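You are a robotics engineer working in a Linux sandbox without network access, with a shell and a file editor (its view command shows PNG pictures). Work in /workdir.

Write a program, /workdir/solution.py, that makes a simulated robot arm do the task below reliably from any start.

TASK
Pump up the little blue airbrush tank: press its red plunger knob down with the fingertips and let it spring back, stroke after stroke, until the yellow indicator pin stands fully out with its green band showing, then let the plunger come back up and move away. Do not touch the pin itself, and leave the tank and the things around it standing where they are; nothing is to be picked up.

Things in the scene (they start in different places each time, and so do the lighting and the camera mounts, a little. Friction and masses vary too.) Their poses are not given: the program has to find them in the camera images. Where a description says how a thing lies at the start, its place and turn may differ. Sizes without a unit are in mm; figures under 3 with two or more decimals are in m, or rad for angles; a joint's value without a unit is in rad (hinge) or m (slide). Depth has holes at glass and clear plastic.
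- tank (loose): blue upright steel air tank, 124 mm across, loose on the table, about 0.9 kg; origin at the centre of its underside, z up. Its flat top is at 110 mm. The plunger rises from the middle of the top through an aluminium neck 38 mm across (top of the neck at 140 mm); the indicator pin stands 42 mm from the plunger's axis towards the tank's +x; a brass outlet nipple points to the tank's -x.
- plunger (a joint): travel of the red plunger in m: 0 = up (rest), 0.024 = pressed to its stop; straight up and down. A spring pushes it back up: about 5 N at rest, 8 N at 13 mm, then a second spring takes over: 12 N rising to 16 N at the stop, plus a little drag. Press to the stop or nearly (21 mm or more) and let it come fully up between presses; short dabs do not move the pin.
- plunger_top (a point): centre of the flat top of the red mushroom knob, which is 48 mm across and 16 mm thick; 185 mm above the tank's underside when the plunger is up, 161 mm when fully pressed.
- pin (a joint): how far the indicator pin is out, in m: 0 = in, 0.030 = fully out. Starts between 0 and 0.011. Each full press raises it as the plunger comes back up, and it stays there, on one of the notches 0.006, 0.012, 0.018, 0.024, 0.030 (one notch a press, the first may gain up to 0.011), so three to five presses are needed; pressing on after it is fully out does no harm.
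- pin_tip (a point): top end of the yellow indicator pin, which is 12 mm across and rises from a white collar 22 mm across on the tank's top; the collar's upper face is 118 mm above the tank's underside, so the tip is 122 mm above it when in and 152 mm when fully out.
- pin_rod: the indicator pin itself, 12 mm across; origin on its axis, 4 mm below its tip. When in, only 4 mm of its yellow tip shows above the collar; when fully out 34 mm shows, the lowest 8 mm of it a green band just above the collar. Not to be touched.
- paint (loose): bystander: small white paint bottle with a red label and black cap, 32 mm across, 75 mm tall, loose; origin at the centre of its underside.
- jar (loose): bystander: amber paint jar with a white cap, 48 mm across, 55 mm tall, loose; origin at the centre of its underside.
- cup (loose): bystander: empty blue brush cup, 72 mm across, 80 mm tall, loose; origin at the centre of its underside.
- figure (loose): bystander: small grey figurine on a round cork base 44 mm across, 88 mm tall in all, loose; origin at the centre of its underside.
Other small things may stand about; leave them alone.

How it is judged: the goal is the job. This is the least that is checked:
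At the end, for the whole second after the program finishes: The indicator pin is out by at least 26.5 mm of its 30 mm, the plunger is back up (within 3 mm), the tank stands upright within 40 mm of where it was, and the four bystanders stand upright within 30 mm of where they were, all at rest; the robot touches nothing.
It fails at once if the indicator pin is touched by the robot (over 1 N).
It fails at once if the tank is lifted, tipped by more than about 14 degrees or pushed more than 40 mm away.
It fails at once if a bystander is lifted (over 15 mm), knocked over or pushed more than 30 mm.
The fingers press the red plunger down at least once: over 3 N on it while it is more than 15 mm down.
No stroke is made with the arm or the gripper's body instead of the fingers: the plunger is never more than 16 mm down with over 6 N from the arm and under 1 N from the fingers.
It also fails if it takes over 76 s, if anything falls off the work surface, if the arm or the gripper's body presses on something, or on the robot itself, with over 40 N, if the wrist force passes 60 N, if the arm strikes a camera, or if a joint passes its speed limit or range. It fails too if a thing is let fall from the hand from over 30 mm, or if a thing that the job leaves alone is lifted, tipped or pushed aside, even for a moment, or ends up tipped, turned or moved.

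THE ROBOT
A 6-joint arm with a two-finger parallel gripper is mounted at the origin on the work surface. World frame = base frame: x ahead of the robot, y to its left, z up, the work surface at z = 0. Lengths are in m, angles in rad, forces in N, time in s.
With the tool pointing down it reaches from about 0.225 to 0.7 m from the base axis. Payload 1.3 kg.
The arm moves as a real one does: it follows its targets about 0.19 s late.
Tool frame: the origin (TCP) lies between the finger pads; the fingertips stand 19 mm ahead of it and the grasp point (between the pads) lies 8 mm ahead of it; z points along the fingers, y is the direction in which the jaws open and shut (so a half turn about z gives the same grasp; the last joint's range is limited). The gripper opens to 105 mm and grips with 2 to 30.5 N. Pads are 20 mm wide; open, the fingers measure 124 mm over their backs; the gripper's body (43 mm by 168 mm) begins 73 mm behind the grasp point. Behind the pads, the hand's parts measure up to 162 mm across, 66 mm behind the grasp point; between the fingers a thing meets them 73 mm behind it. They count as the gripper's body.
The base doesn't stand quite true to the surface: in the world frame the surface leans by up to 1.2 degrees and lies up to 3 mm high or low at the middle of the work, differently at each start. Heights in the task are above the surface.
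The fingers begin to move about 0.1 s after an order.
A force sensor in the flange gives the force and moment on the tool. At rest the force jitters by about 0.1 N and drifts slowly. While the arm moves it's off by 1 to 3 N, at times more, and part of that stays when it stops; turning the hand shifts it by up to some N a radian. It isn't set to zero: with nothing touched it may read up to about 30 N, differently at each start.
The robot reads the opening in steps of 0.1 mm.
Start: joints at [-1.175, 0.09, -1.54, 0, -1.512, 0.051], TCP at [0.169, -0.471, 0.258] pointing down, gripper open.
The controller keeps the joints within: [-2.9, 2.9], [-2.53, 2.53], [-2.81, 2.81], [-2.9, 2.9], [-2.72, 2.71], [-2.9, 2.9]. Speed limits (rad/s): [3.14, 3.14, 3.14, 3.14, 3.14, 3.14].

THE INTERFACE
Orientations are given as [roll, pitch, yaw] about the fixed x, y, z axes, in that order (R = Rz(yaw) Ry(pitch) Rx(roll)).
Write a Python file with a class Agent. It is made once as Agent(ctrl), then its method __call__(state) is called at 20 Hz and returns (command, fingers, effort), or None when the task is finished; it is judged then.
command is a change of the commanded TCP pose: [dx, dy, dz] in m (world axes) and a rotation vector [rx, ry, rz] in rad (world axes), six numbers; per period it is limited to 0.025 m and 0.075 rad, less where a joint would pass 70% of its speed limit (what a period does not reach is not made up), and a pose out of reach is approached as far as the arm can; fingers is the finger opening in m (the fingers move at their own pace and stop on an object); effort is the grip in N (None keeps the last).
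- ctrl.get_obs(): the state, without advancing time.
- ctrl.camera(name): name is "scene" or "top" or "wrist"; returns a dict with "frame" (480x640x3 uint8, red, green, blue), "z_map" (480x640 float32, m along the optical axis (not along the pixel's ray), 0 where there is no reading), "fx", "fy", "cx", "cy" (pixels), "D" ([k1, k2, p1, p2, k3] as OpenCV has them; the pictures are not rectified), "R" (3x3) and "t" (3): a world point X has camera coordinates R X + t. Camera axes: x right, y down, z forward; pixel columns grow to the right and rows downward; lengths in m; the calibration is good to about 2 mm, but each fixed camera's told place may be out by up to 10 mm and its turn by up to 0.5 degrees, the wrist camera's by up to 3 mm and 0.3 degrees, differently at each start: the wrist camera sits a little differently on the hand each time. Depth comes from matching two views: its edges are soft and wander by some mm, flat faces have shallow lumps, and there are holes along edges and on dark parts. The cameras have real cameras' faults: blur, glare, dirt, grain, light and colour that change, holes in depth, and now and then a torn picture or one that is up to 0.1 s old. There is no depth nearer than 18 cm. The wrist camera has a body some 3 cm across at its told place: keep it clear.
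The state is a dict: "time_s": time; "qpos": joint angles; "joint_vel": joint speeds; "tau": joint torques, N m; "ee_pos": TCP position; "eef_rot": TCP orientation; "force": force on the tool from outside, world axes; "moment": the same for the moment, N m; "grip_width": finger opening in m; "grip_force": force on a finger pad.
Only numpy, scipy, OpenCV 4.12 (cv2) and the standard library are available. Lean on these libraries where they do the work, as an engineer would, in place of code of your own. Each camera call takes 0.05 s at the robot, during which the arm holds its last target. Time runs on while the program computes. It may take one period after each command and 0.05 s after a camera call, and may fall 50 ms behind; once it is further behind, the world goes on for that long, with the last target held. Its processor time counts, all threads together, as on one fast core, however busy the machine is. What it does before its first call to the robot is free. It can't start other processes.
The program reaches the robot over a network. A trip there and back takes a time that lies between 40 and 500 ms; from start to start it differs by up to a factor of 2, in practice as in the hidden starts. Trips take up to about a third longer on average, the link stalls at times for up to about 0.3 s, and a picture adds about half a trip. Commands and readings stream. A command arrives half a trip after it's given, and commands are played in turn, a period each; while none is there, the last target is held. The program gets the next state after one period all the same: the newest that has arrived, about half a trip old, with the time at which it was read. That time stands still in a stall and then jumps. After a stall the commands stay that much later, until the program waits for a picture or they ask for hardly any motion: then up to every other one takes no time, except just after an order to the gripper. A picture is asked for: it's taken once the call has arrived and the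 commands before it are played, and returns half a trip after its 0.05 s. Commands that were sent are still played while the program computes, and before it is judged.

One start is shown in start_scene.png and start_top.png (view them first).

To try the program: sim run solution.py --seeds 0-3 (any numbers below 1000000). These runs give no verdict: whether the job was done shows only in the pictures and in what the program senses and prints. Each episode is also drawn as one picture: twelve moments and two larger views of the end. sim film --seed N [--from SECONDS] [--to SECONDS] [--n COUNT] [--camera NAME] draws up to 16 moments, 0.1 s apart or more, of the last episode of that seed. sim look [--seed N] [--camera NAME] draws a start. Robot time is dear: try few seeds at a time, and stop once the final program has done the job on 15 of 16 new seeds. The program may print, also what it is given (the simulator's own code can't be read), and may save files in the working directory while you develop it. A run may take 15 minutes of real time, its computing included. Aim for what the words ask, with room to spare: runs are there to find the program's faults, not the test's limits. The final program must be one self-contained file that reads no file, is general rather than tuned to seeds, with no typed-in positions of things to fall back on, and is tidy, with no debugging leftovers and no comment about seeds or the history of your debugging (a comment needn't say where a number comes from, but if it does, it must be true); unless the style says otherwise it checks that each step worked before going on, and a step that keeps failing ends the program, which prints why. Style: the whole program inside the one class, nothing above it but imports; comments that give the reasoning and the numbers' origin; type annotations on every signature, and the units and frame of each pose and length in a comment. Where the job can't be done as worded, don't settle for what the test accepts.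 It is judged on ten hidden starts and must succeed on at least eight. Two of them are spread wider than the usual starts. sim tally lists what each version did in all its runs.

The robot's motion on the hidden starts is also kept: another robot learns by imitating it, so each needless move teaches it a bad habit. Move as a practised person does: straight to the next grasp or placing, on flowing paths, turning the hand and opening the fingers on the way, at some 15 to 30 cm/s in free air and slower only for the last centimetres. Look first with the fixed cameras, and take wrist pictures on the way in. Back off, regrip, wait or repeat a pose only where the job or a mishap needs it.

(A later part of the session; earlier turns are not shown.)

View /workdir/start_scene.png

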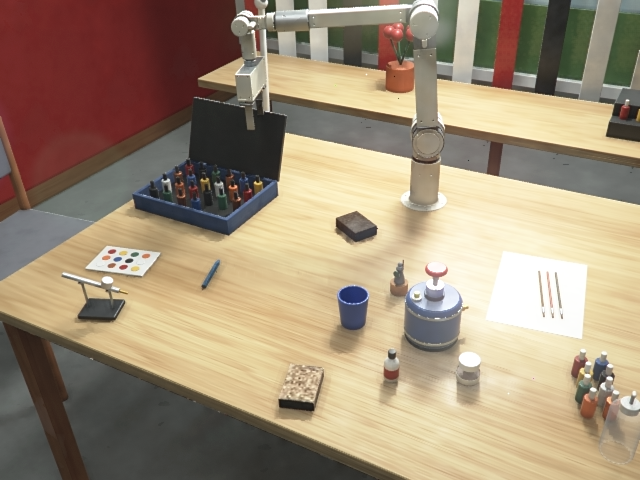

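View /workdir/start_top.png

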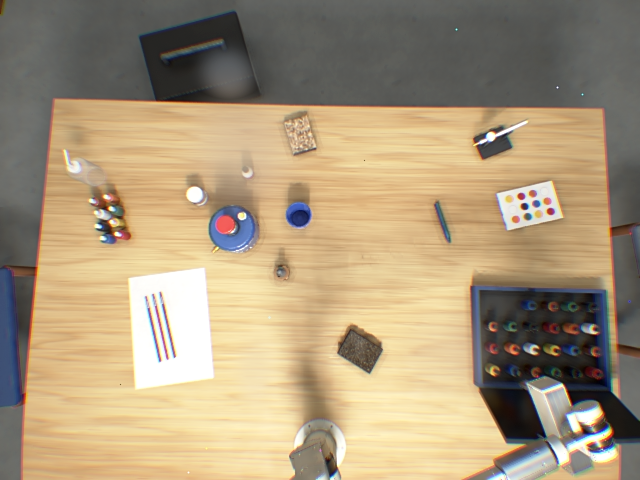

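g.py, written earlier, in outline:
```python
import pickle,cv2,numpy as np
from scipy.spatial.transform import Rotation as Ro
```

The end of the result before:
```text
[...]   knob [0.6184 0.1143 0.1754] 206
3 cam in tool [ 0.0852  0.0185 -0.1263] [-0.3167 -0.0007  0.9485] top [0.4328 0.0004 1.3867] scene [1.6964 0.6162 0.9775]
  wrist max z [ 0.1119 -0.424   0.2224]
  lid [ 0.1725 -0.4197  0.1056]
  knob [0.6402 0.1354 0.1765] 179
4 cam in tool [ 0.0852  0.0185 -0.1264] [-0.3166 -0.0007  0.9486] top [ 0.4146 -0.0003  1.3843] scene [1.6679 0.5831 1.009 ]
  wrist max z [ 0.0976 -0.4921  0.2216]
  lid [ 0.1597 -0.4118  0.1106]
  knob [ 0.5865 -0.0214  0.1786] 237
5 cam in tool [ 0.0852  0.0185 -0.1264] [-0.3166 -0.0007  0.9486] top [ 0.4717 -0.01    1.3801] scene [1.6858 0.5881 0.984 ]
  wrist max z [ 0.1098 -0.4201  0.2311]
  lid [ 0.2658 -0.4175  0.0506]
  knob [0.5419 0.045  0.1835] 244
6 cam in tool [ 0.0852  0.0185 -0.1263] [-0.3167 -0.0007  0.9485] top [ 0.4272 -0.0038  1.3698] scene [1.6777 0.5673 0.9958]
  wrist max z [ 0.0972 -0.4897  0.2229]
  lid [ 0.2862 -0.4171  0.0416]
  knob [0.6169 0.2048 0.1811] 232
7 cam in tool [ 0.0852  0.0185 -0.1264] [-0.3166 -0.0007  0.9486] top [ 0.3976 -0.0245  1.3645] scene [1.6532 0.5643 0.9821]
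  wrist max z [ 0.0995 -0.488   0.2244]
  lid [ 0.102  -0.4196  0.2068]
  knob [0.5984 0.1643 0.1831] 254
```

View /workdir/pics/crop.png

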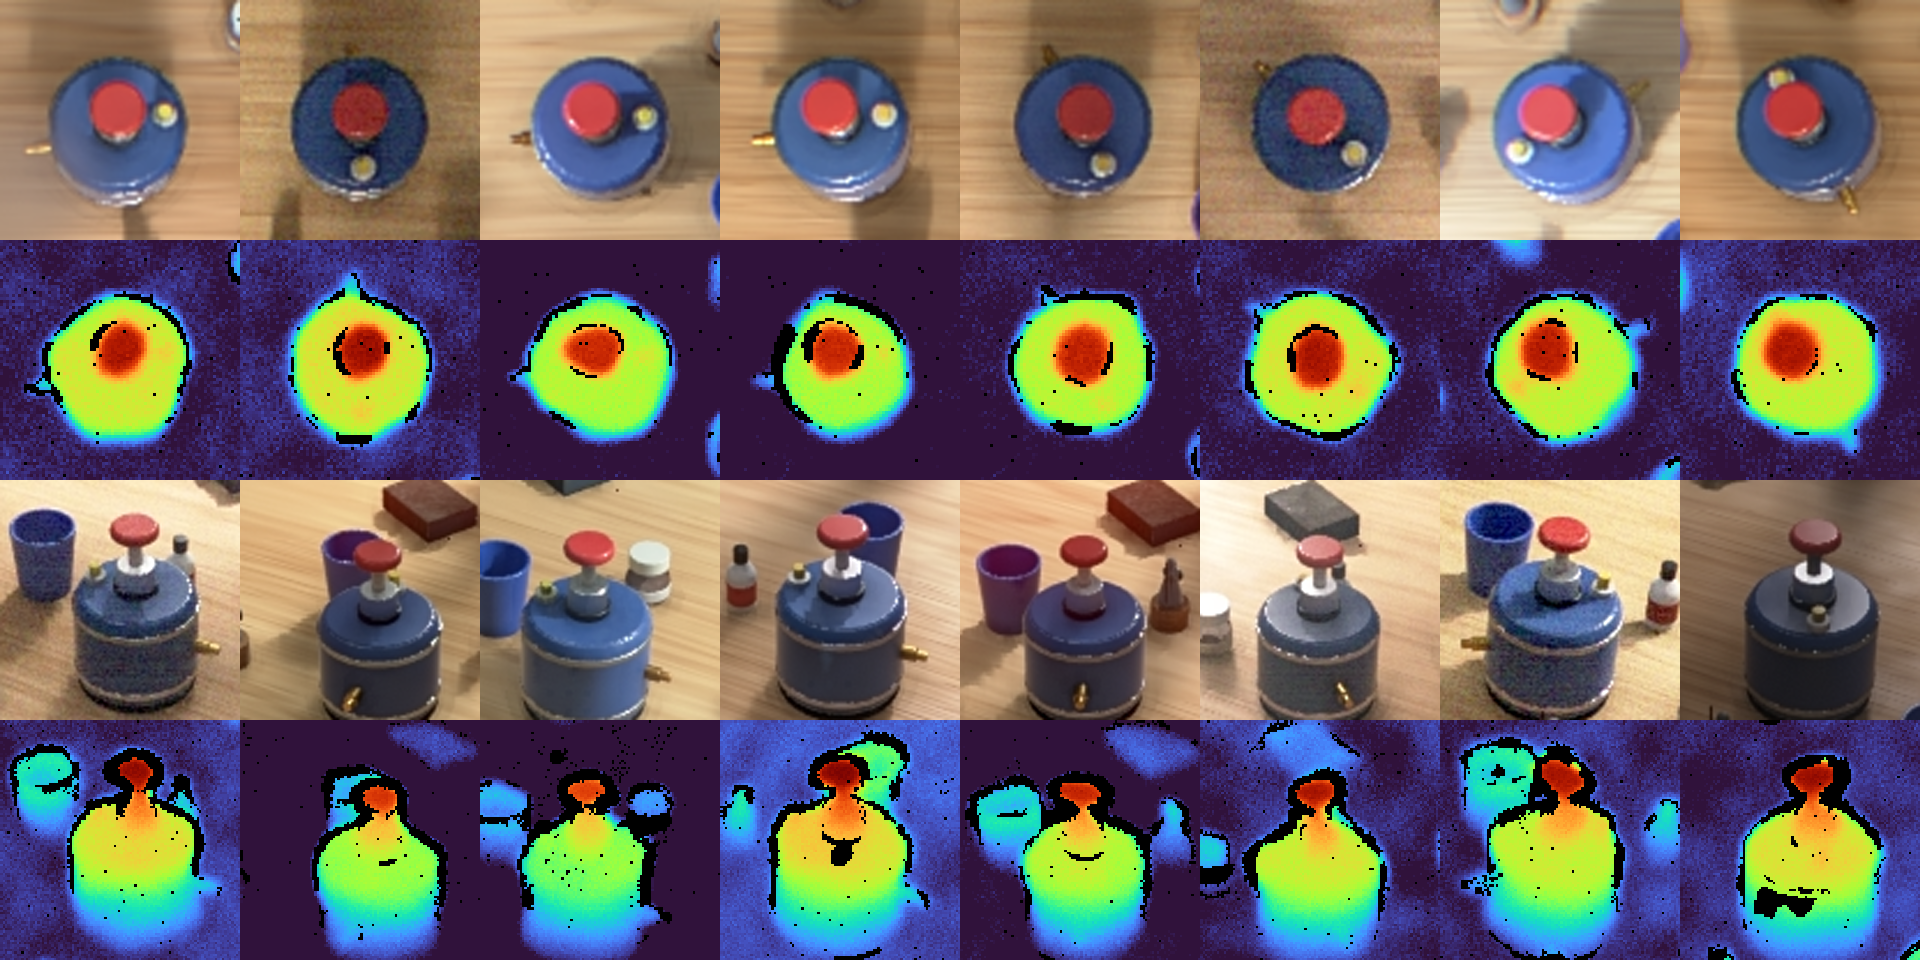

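```bash
cd /workdir; cat > ex.py <<'E'
import numpy as np, pickle, cv2, os
from scipy.spatial.transform import Rotation as Ro
def cloud(c):
    K=np.array([[c['fx'],0,c['cx']],[0,c['fy'],c['cy']],[0,0,1]])
    u,v=np.meshgrid(np.arange(640.),np.arange(480.))
    n=cv2.undistortPoints(np.stack([u,v],-1).reshape(-1,1,2),K,c['D']).reshape(480,640,2)
    P=np.dstack([n,np.ones((480,640))])*c['z_map'][...,None]
    return (P-c['t'])@c['R']
class Agent:
    def __init__(s,c): s.c=c; s.g=s.run(); s.log=[]; s.pics=[]
    def __call__(s,st):
        s.st=st
        r=next(s.g,None)
        s.log.append((st,s.p.copy(),s.yaw))
        if r is None: pickle.dump((s.log,s.pics),open('/workdir/data/ex.pkl','wb'))
        return r
    def mv(s,p,yaw,T):
        p0,y0=s.p.copy(),s.yaw;n=int(T*20)
        for i in range(1,n+1):
            u=i/n;u=u*u*(3-2*u)
            q=p0+(p-p0)*u;y=y0+(yaw-y0)*u
            d=np.r_[q-s.p,0,0,y-s.yaw];s.p,s.yaw=q,y
            yield d,0.,None
    def pic(s,tag):
        c=s.c.camera('wrist');s.pics.append((tag,c,s.c.get_obs()));return c
    def knob(s,c):
        P=cloud(c);f=c['frame'].astype(float)
        m=(c['z_map']>0)&(P[...,2]>.165)&(P[...,2]<.21)&(f[...,0]>1.5*f[...,1])&(P[...,0]>.25)
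        return np.median(P[m],0)
    def run(s):
        s.p=s.st['ee_pos'].copy();s.yaw=s.st['eef_rot'][2]
        k=s.knob(s.c.camera('top'));print(k)
        y0=-1.57
        yield from s.mv(k+[0,0,.07],y0+1.2,3.)
        k=s.knob(s.pic('hover'));print(k)
        yield from s.mv(s.p,s.yaw,.8)
        k=s.knob(s.pic('hover2'));print(k,s.st['ee_pos'],s.p)
        top=k+[0,0,.027]
        yield from s.mv(top,s.yaw,1.)
        yield from s.mv(top,s.yaw,.6)
        f0=s.st['force'][2]
        while s.st['force'][2]-f0<22 and s.p[2]>top[2]-.04:
            yield from s.mv(s.p-[0,0,.0004],s.yaw,.05)
        low=s.p+[0,0,.003]
        yield from s.mv(top,s.yaw,1.)
        for i in range(4):
            s.pic(f's{i}');yield from s.mv(top,s.yaw,.5);s.pic(f's{i}b')
            if i>=2:
                for a in (1.6,2.0,.6,0,-.6,-1.2,1.2):
                    yield from s.mv(top,y0+a,.4+abs(y0+a-s.yaw)*1.2);yield from s.mv(top,s.yaw,.3);s.pic(f's{i} {a}')
            if i<3:
                yield from s.mv(low,s.yaw,.6);yield from s.mv(low,s.yaw,.2);yield from s.mv(top,s.yaw,.6)
E
sim run ex.py --seeds 0
cat > v2.py <<'E'
import pickle,cv2,numpy as np
from g import cloud
log,pics=pickle.load(open('data/ex.pkl','rb'))
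T=[]
for tag,c,st in pics:
    z=cloud(c)[...,2];zz=cv2.applyColorMap(np.clip((z-.1)/.09*255,0,255).astype('u1'),cv2.COLORMAP_TURBO);zz[c['z_map']==0]=0
    im=np.vstack([c['frame'][170:400,230:470,::-1],zz[170:400,230:470]]).copy();cv2.putText(im,tag,(3,15),0,.5,(0,255,0),1);T.append(im)
while len(T)%8:T.append(T[0]*0)
cv2.imwrite('pics/ex.png',np.vstack([np.hstack(T[i:i+8]) for i in range(0,len(T),8)]))
for st,p,y in log[:330:2]: print(round(st['time_s'],2),(p*1e3).round(1),(st['ee_pos']*1e3).round(1),st['force'].round(1),st['grip_width'])
E
python3 v2.py
```

View /workdir/pics/ex.png

```text
seed 0: ran (50.22 s, 0.34 s of it while the program computed)
  peaks (forces smoothed over 0.04 s; joint_speed as a share of its limit): {'wrist_N': 15.14, 'joint_speed': 0.35}
  printed:
    [ 0.65202934 -0.0124013   0.18415133]
    [ 0.6487261  -0.01151167  0.18721382]
    [ 0.65065496 -0.01280136  0.18717746] [ 0.65223008 -0.01297484  0.25543583] [ 0.65202934 -0.0124013   0.25415133]
seed 0 drawn, picture: /workdir/pics/film_9_0.png
1 run
0.0 [ 169.2 -469.6  256.2] [ 168.8 -470.   256.2] [  3.5   6.2 -10.3] 0.105076
0.38 [ 172.3 -466.7  256.2] [ 168.8 -470.   256.2] [  3.4   6.  -10.1] 0.105076
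0.48 [ 178.3 -461.   256.2] [ 168.8 -470.   256.2] [  3.5   5.9 -10.5] 0.105076
0.57 [ 187.  -452.8  256.1] [ 168.9 -469.9  256.3] [  3.3   6.1 -10.9] 0.09581100000000001
0.68 [ 198.2 -442.2  256.1] [ 171.8 -468.   257.7] [  2.1   6.2 -10.5] 0.071068
0.78 [ 211.6 -429.5  256. ] [ 176.5 -463.5  257.8] [  1.7   6.2 -10.1] 0.050358
0.87 [ 227.  -414.9  256. ] [ 183.3 -457.1  257.6] [  2.8   5.5 -10.9] 0.02943
0.98 [ 244.3 -398.5  255.9] [ 193.  -448.1  257.5] [  2.3   5.7 -11.1] 0.0052320000000000005
1.07 [ 263.2 -380.6  255.8] [ 203.  -438.7  257.4] [  2.    6.5 -10.4] 0.000763
1.18 [ 283.5 -361.4  255.7] [ 216.5 -426.1  257.4] [  2.4   5.4 -10.4] 0.000436
1.27 [ 305.  -341.1  255.6] [ 230.8 -412.7  257.4] [  1.7   6.2 -10.4] 0.000436
1.36 [ 327.4 -319.8  255.5] [ 246.6 -397.9  257.3] [  1.6   7.7 -11.4] 0.000436
1.48 [ 350.6 -297.9  255.4] [ 270.4 -375.6  257.3] [  1.7   6.3 -10.2] 0.000436
1.57 [ 374.3 -275.4  255.3] [ 289.2 -358.   257.3] [  0.7   6.5 -10.5] 0.000436
1.68 [ 398.3 -252.6  255.2] [ 310.7 -337.7  257.2] [  0.6   5.6 -10.5] 0.000436
1.78 [ 422.5 -229.8  255.1] [ 334.5 -314.2  257.2] [ -0.9   6.6 -10.6] 0.000436
1.88 [ 446.5 -207.   255. ] [ 356.5 -291.6  257.4] [  0.8   5.9 -11. ] 0.000436
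1.98 [ 470.3 -184.5  254.9] [ 380.  -269.3  257.7] [  0.3   5.6 -10.6] 0.000436
2.08 [ 493.4 -162.6  254.8] [ 403.8 -246.8  257.8] [ -0.5   5.9 -10.6] 0.000436
2.18 [ 515.9 -141.3  254.7] [ 427.8 -224.3  257.9] [ -1.5   6.1 -10.8] 0.000436
2.28 [ 537.3 -121.   254.6] [ 451.9 -202.   258. ] [  0.2   7.4 -10.1] 0.000436
2.38 [ 557.6 -101.8  254.6] [ 473.4 -181.6  258.1] [ -2.3   5.5 -10.5] 0.000436
2.48 [576.5 -83.9 254.5] [ 498.1 -158.1  258.3] [ -1.8   5.2 -11.3] 0.000436
2.57 [593.8 -67.5 254.4] [ 516.5 -140.6  258.4] [ -1.2   5.3 -10. ] 0.000436
2.68 [609.3 -52.9 254.3] [ 541.1 -117.2  258.5] [ -2.1   5.2 -11.5] 0.000436
2.78 [622.7 -40.2 254.3] [560.9 -98.3 258.5] [ -0.9   5.5 -12.2] 0.000436
2.88 [633.8 -29.6 254.2] [577.8 -82.2 258.5] [ -1.8   4.8 -10.7] 0.000436
2.98 [642.5 -21.4 254.2] [595.9 -64.8 258.5] [ -2.6   4.4 -10.3] 0.000436
3.08 [648.5 -15.7 254.2] [610.7 -50.7 258.4] [ -2.    6.  -10.1] 0.000436
3.18 [651.6 -12.8 254.2] [623.4 -38.5 258.3] [ -2.9   4.3 -10.9] 0.000436
3.28 [652.  -12.4 254.2] [633.8 -28.5 258.2] [ -2.7   4.8 -10.6] 0.000436
3.7 [652.  -12.4 254.2] [651.2 -13.3 256. ] [ -3.3   4.6 -10.8] 0.000436
3.81 [652.  -12.4 254.2] [651.7 -13.2 255.7] [ -3.4   4.4 -11.1] 0.000436
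3.92 [652.  -12.4 254.2] [652.  -13.2 255.6] [ -3.3   4.6 -11. ] 0.000436
4.01 [652.  -12.4 254.2] [652.1 -13.1 255.5] [ -3.4   4.8 -10.7] 0.000436
4.12 [652.  -12.4 254.2] [652.2 -13.1 255.5] [ -3.4   4.5 -10.6] 0.000436
4.22 [652.  -12.4 254.2] [652.2 -13.  255.5] [ -3.2   4.8 -10.4] 0.000436
4.31 [652.  -12.4 254.2] [652.2 -13.  255.4] [ -3.3   4.7 -10.9] 0.000436
4.42 [652.  -12.4 253.9] [652.2 -13.  255.4] [ -3.3   4.9 -10.7] 0.000436
4.81 [651.9 -12.4 251.7] [652.2 -13.  255.4] [ -3.5   4.6 -10.7] 0.000436
4.9 [651.8 -12.5 247.9] [652.2 -13.  255.4] [ -3.3   4.8 -10.8] 0.000436
5.01 [651.6 -12.5 242.9] [652.2 -13.  255.4] [ -3.4   4.7 -10.7] 0.000436
5.11 [651.4 -12.6 237.2] [653.1 -12.9 255.2] [ -3.7   4.5 -10.2] 0.000436
5.2 [651.2 -12.6 231.2] [653.1 -12.9 252. ] [ -3.4   4.  -10.4] 0.000436
5.31 [651.  -12.7 225.4] [652.6 -12.9 245.5] [ -2.3   4.5 -11.1] 0.000436
5.39 [650.9 -12.7 220.4] [652.1 -13.  240.1] [ -3.    5.2 -10.4] 0.000436
5.49 [650.7 -12.8 216.6] [651.8 -13.  233.5] [-2.8  4.3 -9.9] 0.000436
5.61 [650.7 -12.8 214.5] [651.4 -13.  227. ] [ -3.1   5.2 -10. ] 0.000436
5.71 [650.7 -12.8 214.2] [651.2 -13.  222.9] [ -2.4   4.  -10.1] 0.000436
5.81 [650.7 -12.8 214.2] [651.  -13.  219.4] [ -2.8   5.3 -10.4] 0.000436
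5.9 [650.7 -12.8 214.2] [650.9 -13.  217.2] [ -2.8   4.4 -10. ] 0.000436
6.01 [650.7 -12.8 214.2] [650.9 -13.  216.1] [ -2.8   5.  -10.2] 0.000436
6.09 [650.7 -12.8 214.2] [650.9 -13.  215.8] [ -2.7   4.9 -10.5] 0.000436
6.21 [650.7 -12.8 214.2] [650.9 -13.  215.7] [ -2.8   4.9 -10.5] 0.000436
6.29 [650.7 -12.8 213.8] [650.9 -13.  215.6] [ -2.8   4.7 -10.5] 0.000436
6.41 [650.7 -12.8 213. ] [650.9 -13.  215.6] [ -2.6   5.  -10.5] 0.000436
6.51 [650.7 -12.8 212.2] [650.9 -13.  215.5] [ -2.9   4.9 -10.4] 0.000436
6.6 [650.7 -12.8 211.4] [650.9 -13.  215.3] [ -2.7   4.8 -10.3] 0.000436
6.69 [650.7 -12.8 210.6] [650.9 -13.  214.8] [ -2.6   5.2 -10.2] 0.000436
6.81 [650.7 -12.8 209.8] [650.9 -13.  214. ] [ -3.    4.9 -10.5] 0.000436
6.91 [650.7 -12.8 209. ] [650.9 -13.  213.3] [ -3.3   5.5 -10.2] 0.000436
7.01 [650.7 -12.8 208.2] [650.9 -13.  212.6] [ -3.2   4.9 -10.3] 0.000436
7.1 [650.7 -12.8 207.4] [650.9 -13.  212. ] [ -3.3   5.4 -10.2] 0.000436
7.2 [650.7 -12.8 206.6] [650.9 -13.  211.3] [ -3.1   5.5 -10.3] 0.000436
7.31 [650.7 -12.8 205.8] [650.9 -13.3 210.5] [ -2.7   5.  -10.5] 0.000436
7.4 [650.7 -12.8 205. ] [650.9 -13.4 209.8] [ -2.8   4.8 -10.2] 0.000436
7.49 [650.7 -12.8 204.2] [650.9 -13.4 209.2] [ -2.7   4.9 -10.3] 0.000436
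7.6 [650.7 -12.8 203.4] [650.9 -13.4 208.4] [ -2.4   5.  -10.5] 0.000436
7.71 [650.7 -12.8 202.6] [650.9 -13.4 207.7] [ -2.5   5.3 -10.5] 0.000436
7.81 [650.7 -12.8 201.8] [650.9 -13.4 207. ] [ -2.2   5.2 -10.7] 0.000436
7.91 [650.7 -12.8 201. ] [650.9 -13.4 206.3] [ -2.4   5.3 -10.2] 0.000436
8.01 [650.7 -12.8 200.2] [650.9 -13.4 205.9] [-3.6  5.  -8.3] 0.000436
8.1 [650.7 -12.8 199.4] [651.  -13.4 205.9] [-5.   5.5 -5.5] 0.000436
8.2 [650.7 -12.8 198.6] [651.  -13.4 205.2] [-5.8  5.2 -5.4] 0.000436
8.3 [650.7 -12.8 197.8] [651.  -13.4 204.2] [-5.8  5.1 -5.1] 0.000436
8.4 [650.7 -12.8 197. ] [651.  -13.4 203.4] [-6.4  5.  -4.5] 0.000436
8.51 [650.7 -12.8 196.2] [651.  -13.4 202.2] [-5.9  5.8 -4.8] 0.000436
8.6 [650.7 -12.8 195.4] [651.  -13.4 201.5] [-6.   5.3 -4.7] 0.000436
8.71 [650.7 -12.8 194.6] [651.  -13.4 200.7] [-6.3  5.3 -4.3] 0.000436
8.81 [650.7 -12.8 193.8] [651.  -13.4 200. ] [-6.3  5.7 -4.5] 0.000436
8.88 [650.7 -12.8 193. ] [651.  -13.4 199.5] [-6.5  5.9 -4.5] 0.000436
9.0 [650.7 -12.8 192.2] [651.  -13.4 198.6] [-6.8  5.5 -3.9] 0.000436
9.1 [650.7 -12.8 191.4] [651.  -13.4 197.9] [-6.8  5.5 -4.1] 0.000436
9.21 [650.7 -12.8 190.6] [651.2 -13.4 197.3] [-6.8  5.  -3.9] 0.000436
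9.31 [650.7 -12.8 189.8] [651.2 -13.4 196.5] [-6.6  5.1 -3.4] 0.000436
9.39 [650.7 -12.8 189. ] [651.2 -13.4 195.9] [-6.8  5.8 -3.4] 0.000436
9.45 [650.7 -12.8 188.2] [651.2 -13.4 195.5] [-6.7  5.6 -3.5] 0.000436
9.6 [650.7 -12.8 187.4] [651.2 -13.4 194.4] [-6.6  5.4 -3.1] 0.000436
9.69 [650.7 -12.8 186.6] [651.2 -13.4 193.9] [-6.8  5.5 -3.2] 0.000436
9.8 [650.7 -12.8 185.8] [651.2 -13.4 193.3] [-7.   5.5 -3.1] 0.000436
9.91 [650.7 -12.8 185. ] [651.4 -13.4 192.7] [-6.8  4.9 -2.2] 0.000436
9.99 [650.7 -12.8 184.2] [651.4 -13.4 192.5] [-7.7  4.9 -0.6] 0.000436
10.11 [650.7 -12.8 183.4] [651.8 -13.4 192.4] [-7.6  4.8  0.7] 0.000436
10.21 [650.7 -12.8 182.6] [652.1 -13.4 192.3] [-7.7  4.7  1.5] 0.000436
10.31 [650.7 -12.8 181.8] [652.2 -13.4 191.9] [-7.5  4.4  1.7] 0.000436
10.4 [650.7 -12.8 181. ] [652.2 -13.4 191.4] [-7.8  4.9  2. ] 0.000436
10.51 [650.7 -12.8 180.2] [652.3 -13.4 190.8] [-7.7  5.1  2.2] 0.000436
10.59 [650.7 -12.8 179.4] [652.3 -13.4 190.3] [-7.6  5.2  2.4] 0.000436
10.71 [650.7 -12.8 178.6] [652.4 -13.4 189.6] [-7.6  4.9  2.3] 0.000436
10.81 [650.7 -12.8 177.8] [652.4 -13.4 189. ] [-7.9  5.   2.5] 0.000436
10.91 [650.7 -12.8 177. ] [652.4 -13.4 188.3] [-7.4  5.2  2.3] 0.000436
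11.01 [650.7 -12.8 176.2] [652.4 -13.4 187.9] [-8.1  5.4  2.7] 0.000436
11.11 [650.7 -12.8 175.4] [652.4 -13.4 187.4] [-8.8  5.2  2.8] 0.000436
11.21 [650.7 -12.8 174.6] [652.4 -13.4 186.8] [-8.9  5.5  2.8] 0.000436
11.31 [650.7 -12.8 174.5] [652.7 -13.4 186.2] [-8.4  4.8  3.1] 0.000436
11.39 [650.7 -12.8 176.6] [652.8 -13.4 185.6] [-8.6  5.   3.5] 0.000436
11.5 [650.7 -12.8 180.4] [652.8 -13.4 184.9] [-8.6  5.1  3.2] 0.000436
11.61 [650.7 -12.8 185.4] [652.9 -13.4 184.3] [-8.5  5.2  3.7] 0.000436
11.7 [650.7 -12.8 191.2] [652.9 -13.4 184.3] [-8.4  5.2  3.5] 0.000436
11.81 [650.7 -12.8 197.2] [652.8 -13.4 184.5] [-5.1  5.2  2.9] 0.000436
11.9 [650.7 -12.8 202.9] [652.8 -13.4 186.5] [-3.   4.8  1.7] 0.000436
12.01 [650.7 -12.8 207.9] [652.8 -13.5 189.8] [-1.5  4.  -2.1] 0.000436
12.1 [650.7 -12.8 211.7] [652.8 -13.5 193.3] [-0.   4.2 -4.4] 0.000436
12.21 [650.7 -12.8 213.9] [652.6 -13.5 197.7] [ 0.4  4.4 -4.9] 0.000436
12.31 [650.7 -12.8 214.2] [652.3 -13.5 201.9] [ 0.1  5.  -5.8] 0.000436
12.68 [650.7 -12.8 214.2] [650.  -13.5 210.6] [ -2.9   4.7 -11. ] 0.000436
12.79 [650.7 -12.8 214.2] [650.4 -13.5 211.8] [ -2.6   5.4 -10.9] 0.000436
12.88 [650.7 -12.8 214.2] [650.5 -13.5 212.6] [ -2.9   5.  -10.8] 0.000436
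12.99 [650.7 -12.8 214.2] [650.7 -13.5 214. ] [ -2.7   4.3 -10.6] 0.000436
13.07 [650.7 -12.8 213.4] [650.8 -13.5 214.7] [ -2.3   4.7 -10.8] 0.000436
13.42 [650.7 -12.8 208.4] [650.9 -13.5 215.4] [ -3.    4.6 -10.7] 0.000436
13.5 [650.7 -12.8 200.3] [650.9 -13.5 215.4] [ -3.    4.6 -10.8] 0.000436
13.62 [650.7 -12.8 191.1] [651.1 -13.5 215.4] [ -3.4   4.7 -11.1] 0.000436
13.7 [650.7 -12.8 183. ] [652.3 -13.5 214.4] [ -2.9   4.5 -10.4] 0.000436
13.82 [650.7 -12.8 177.9] [652.  -13.5 207.4] [ -3.3   4.2 -10.2] 0.000436
13.89 [650.7 -12.8 177.2] [651.9 -13.4 202.8] [-5.1  5.9 -4.5] 0.000436
14.02 [650.7 -12.8 177.2] [651.9 -13.4 194.9] [-5.8  5.9 -3.2] 0.000436
14.11 [650.7 -12.8 177.9] [651.9 -13.3 191.6] [-8.3  6.2  2.4] 0.000436
14.22 [650.7 -12.8 183. ] [652.5 -13.4 190. ] [-7.9  4.9  2.1] 0.000436
14.32 [650.7 -12.8 191.1] [652.7 -13.4 189.3] [-8.2  5.   2.5] 0.000436
14.41 [650.7 -12.8 200.3] [652.7 -13.4 189.3] [-8.1  5.   2. ] 0.000436
14.51 [650.7 -12.8 208.4] [652.6 -13.4 189.9] [-3.9  4.9  1.4] 0.000436
14.62 [650.7 -12.8 213.4] [652.6 -13.4 194. ] [-0.6  3.8 -4.9] 0.000436
14.72 [650.7 -12.8 214.2] [652.5 -13.5 199.9] [ 0.3  3.4 -5.8] 0.000436
15.04 [650.7 -12.8 214.2] [650.  -13.4 212.2] [ -3.4   4.7 -10.8] 0.000436
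15.14 [650.7 -12.8 214.2] [650.3 -13.4 213.8] [ -3.8   4.9 -10.7] 0.000436
15.24 [650.7 -12.8 214.2] [650.5 -13.4 214.5] [ -3.    4.7 -10.6] 0.000436
15.33 [650.7 -12.8 214.2] [650.6 -13.4 214.9] [ -3.2   4.6 -10.7] 0.000436
15.44 [650.7 -12.8 213.4] [650.7 -13.4 215.2] [ -3.4   4.4 -10.8] 0.000436
15.77 [650.7 -12.8 208.4] [650.8 -13.4 215.4] [ -3.    4.3 -10.8] 0.000436
15.87 [650.7 -12.8 200.3] [650.8 -13.4 215.4] [ -3.2   4.6 -10.9] 0.000436
15.97 [650.7 -12.8 191.1] [651.  -13.4 215.4] [ -3.2   4.7 -11.1] 0.000436
16.07 [650.7 -12.8 183. ] [652.3 -13.4 213.8] [ -2.7   4.5 -10.2] 0.000436
16.16 [650.7 -12.8 177.9] [652.1 -13.4 208.1] [ -3.    4.8 -10.3] 0.000436
16.26 [650.7 -12.8 177.2] [651.9 -13.4 201.9] [-5.2  5.3 -4.5] 0.000436
16.36 [650.7 -12.8 177.2] [651.9 -13.3 195.6] [-5.8  5.8 -3.2] 0.000436
16.4 [650.7 -12.8 177.9] [651.9 -13.3 193.1] [-6.6  6.2 -2.9] 0.000436
16.56 [650.7 -12.8 183. ] [652.5 -13.4 189.6] [-7.6  5.4  2. ] 0.000436
16.65 [650.7 -12.8 191.1] [652.7 -13.4 188.9] [-7.8  5.6  2.3] 0.000436
16.76 [650.7 -12.8 200.3] [652.7 -13.4 188.7] [-7.8  5.7  1.9] 0.000436
16.86 [650.7 -12.8 208.4] [652.6 -13.4 189.3] [-3.5  5.4  1. ] 0.000436
16.96 [650.7 -12.8 213.4] [652.6 -13.4 193.2] [-1.4  4.2 -4.8] 0.000436
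17.07 [650.7 -12.8 214.2] [652.6 -13.5 199.3] [ 0.8  4.1 -5.3] 0.000436
17.39 [650.7 -12.8 214.2] [649.9 -13.5 211.4] [ -2.5   4.1 -10.9] 0.000436
17.5 [650.7 -12.8 214.2] [650.3 -13.5 213.1] [ -3.3   3.9 -11.2] 0.000436
17.6 [650.7 -12.8 214.2] [650.5 -13.5 213.8] [ -3.4   4.1 -12. ] 0.000436
17.7 [650.7 -12.8 214.2] [650.6 -13.5 214.2] [ -3.6   4.3 -11.7] 0.000436
17.8 [650.7 -12.8 214.2] [650.7 -13.5 214.4] [ -3.6   4.8 -11.5] 0.000436
18.14 [650.7 -12.8 214.2] [650.8 -13.5 214.7] [ -3.4   4.5 -11.2] 0.000436
18.24 [650.7 -12.8 214.2] [650.8 -13.5 214.7] [ -3.5   4.4 -11.6] 0.000436
18.32 [650.7 -12.8 214.2] [650.8 -13.5 214.7] [ -3.1   4.2 -11.1] 0.000436
18.38 [650.7 -12.8 214.2] [650.9 -13.5 214.7] [ -3.2   4.5 -10.8] 0.000436
18.53 [650.7 -12.8 214.2] [650.9 -13.5 214.7] [ -3.4   4.4 -10. ] 0.000436
18.62 [650.7 -12.8 214.2] [650.9 -13.5 214.7] [ -4.    4.7 -11. ] 0.000436
18.73 [650.7 -12.8 214.2] [650.9 -13.5 214.7] [ -4.2   4.3 -11. ] 0.000436
```

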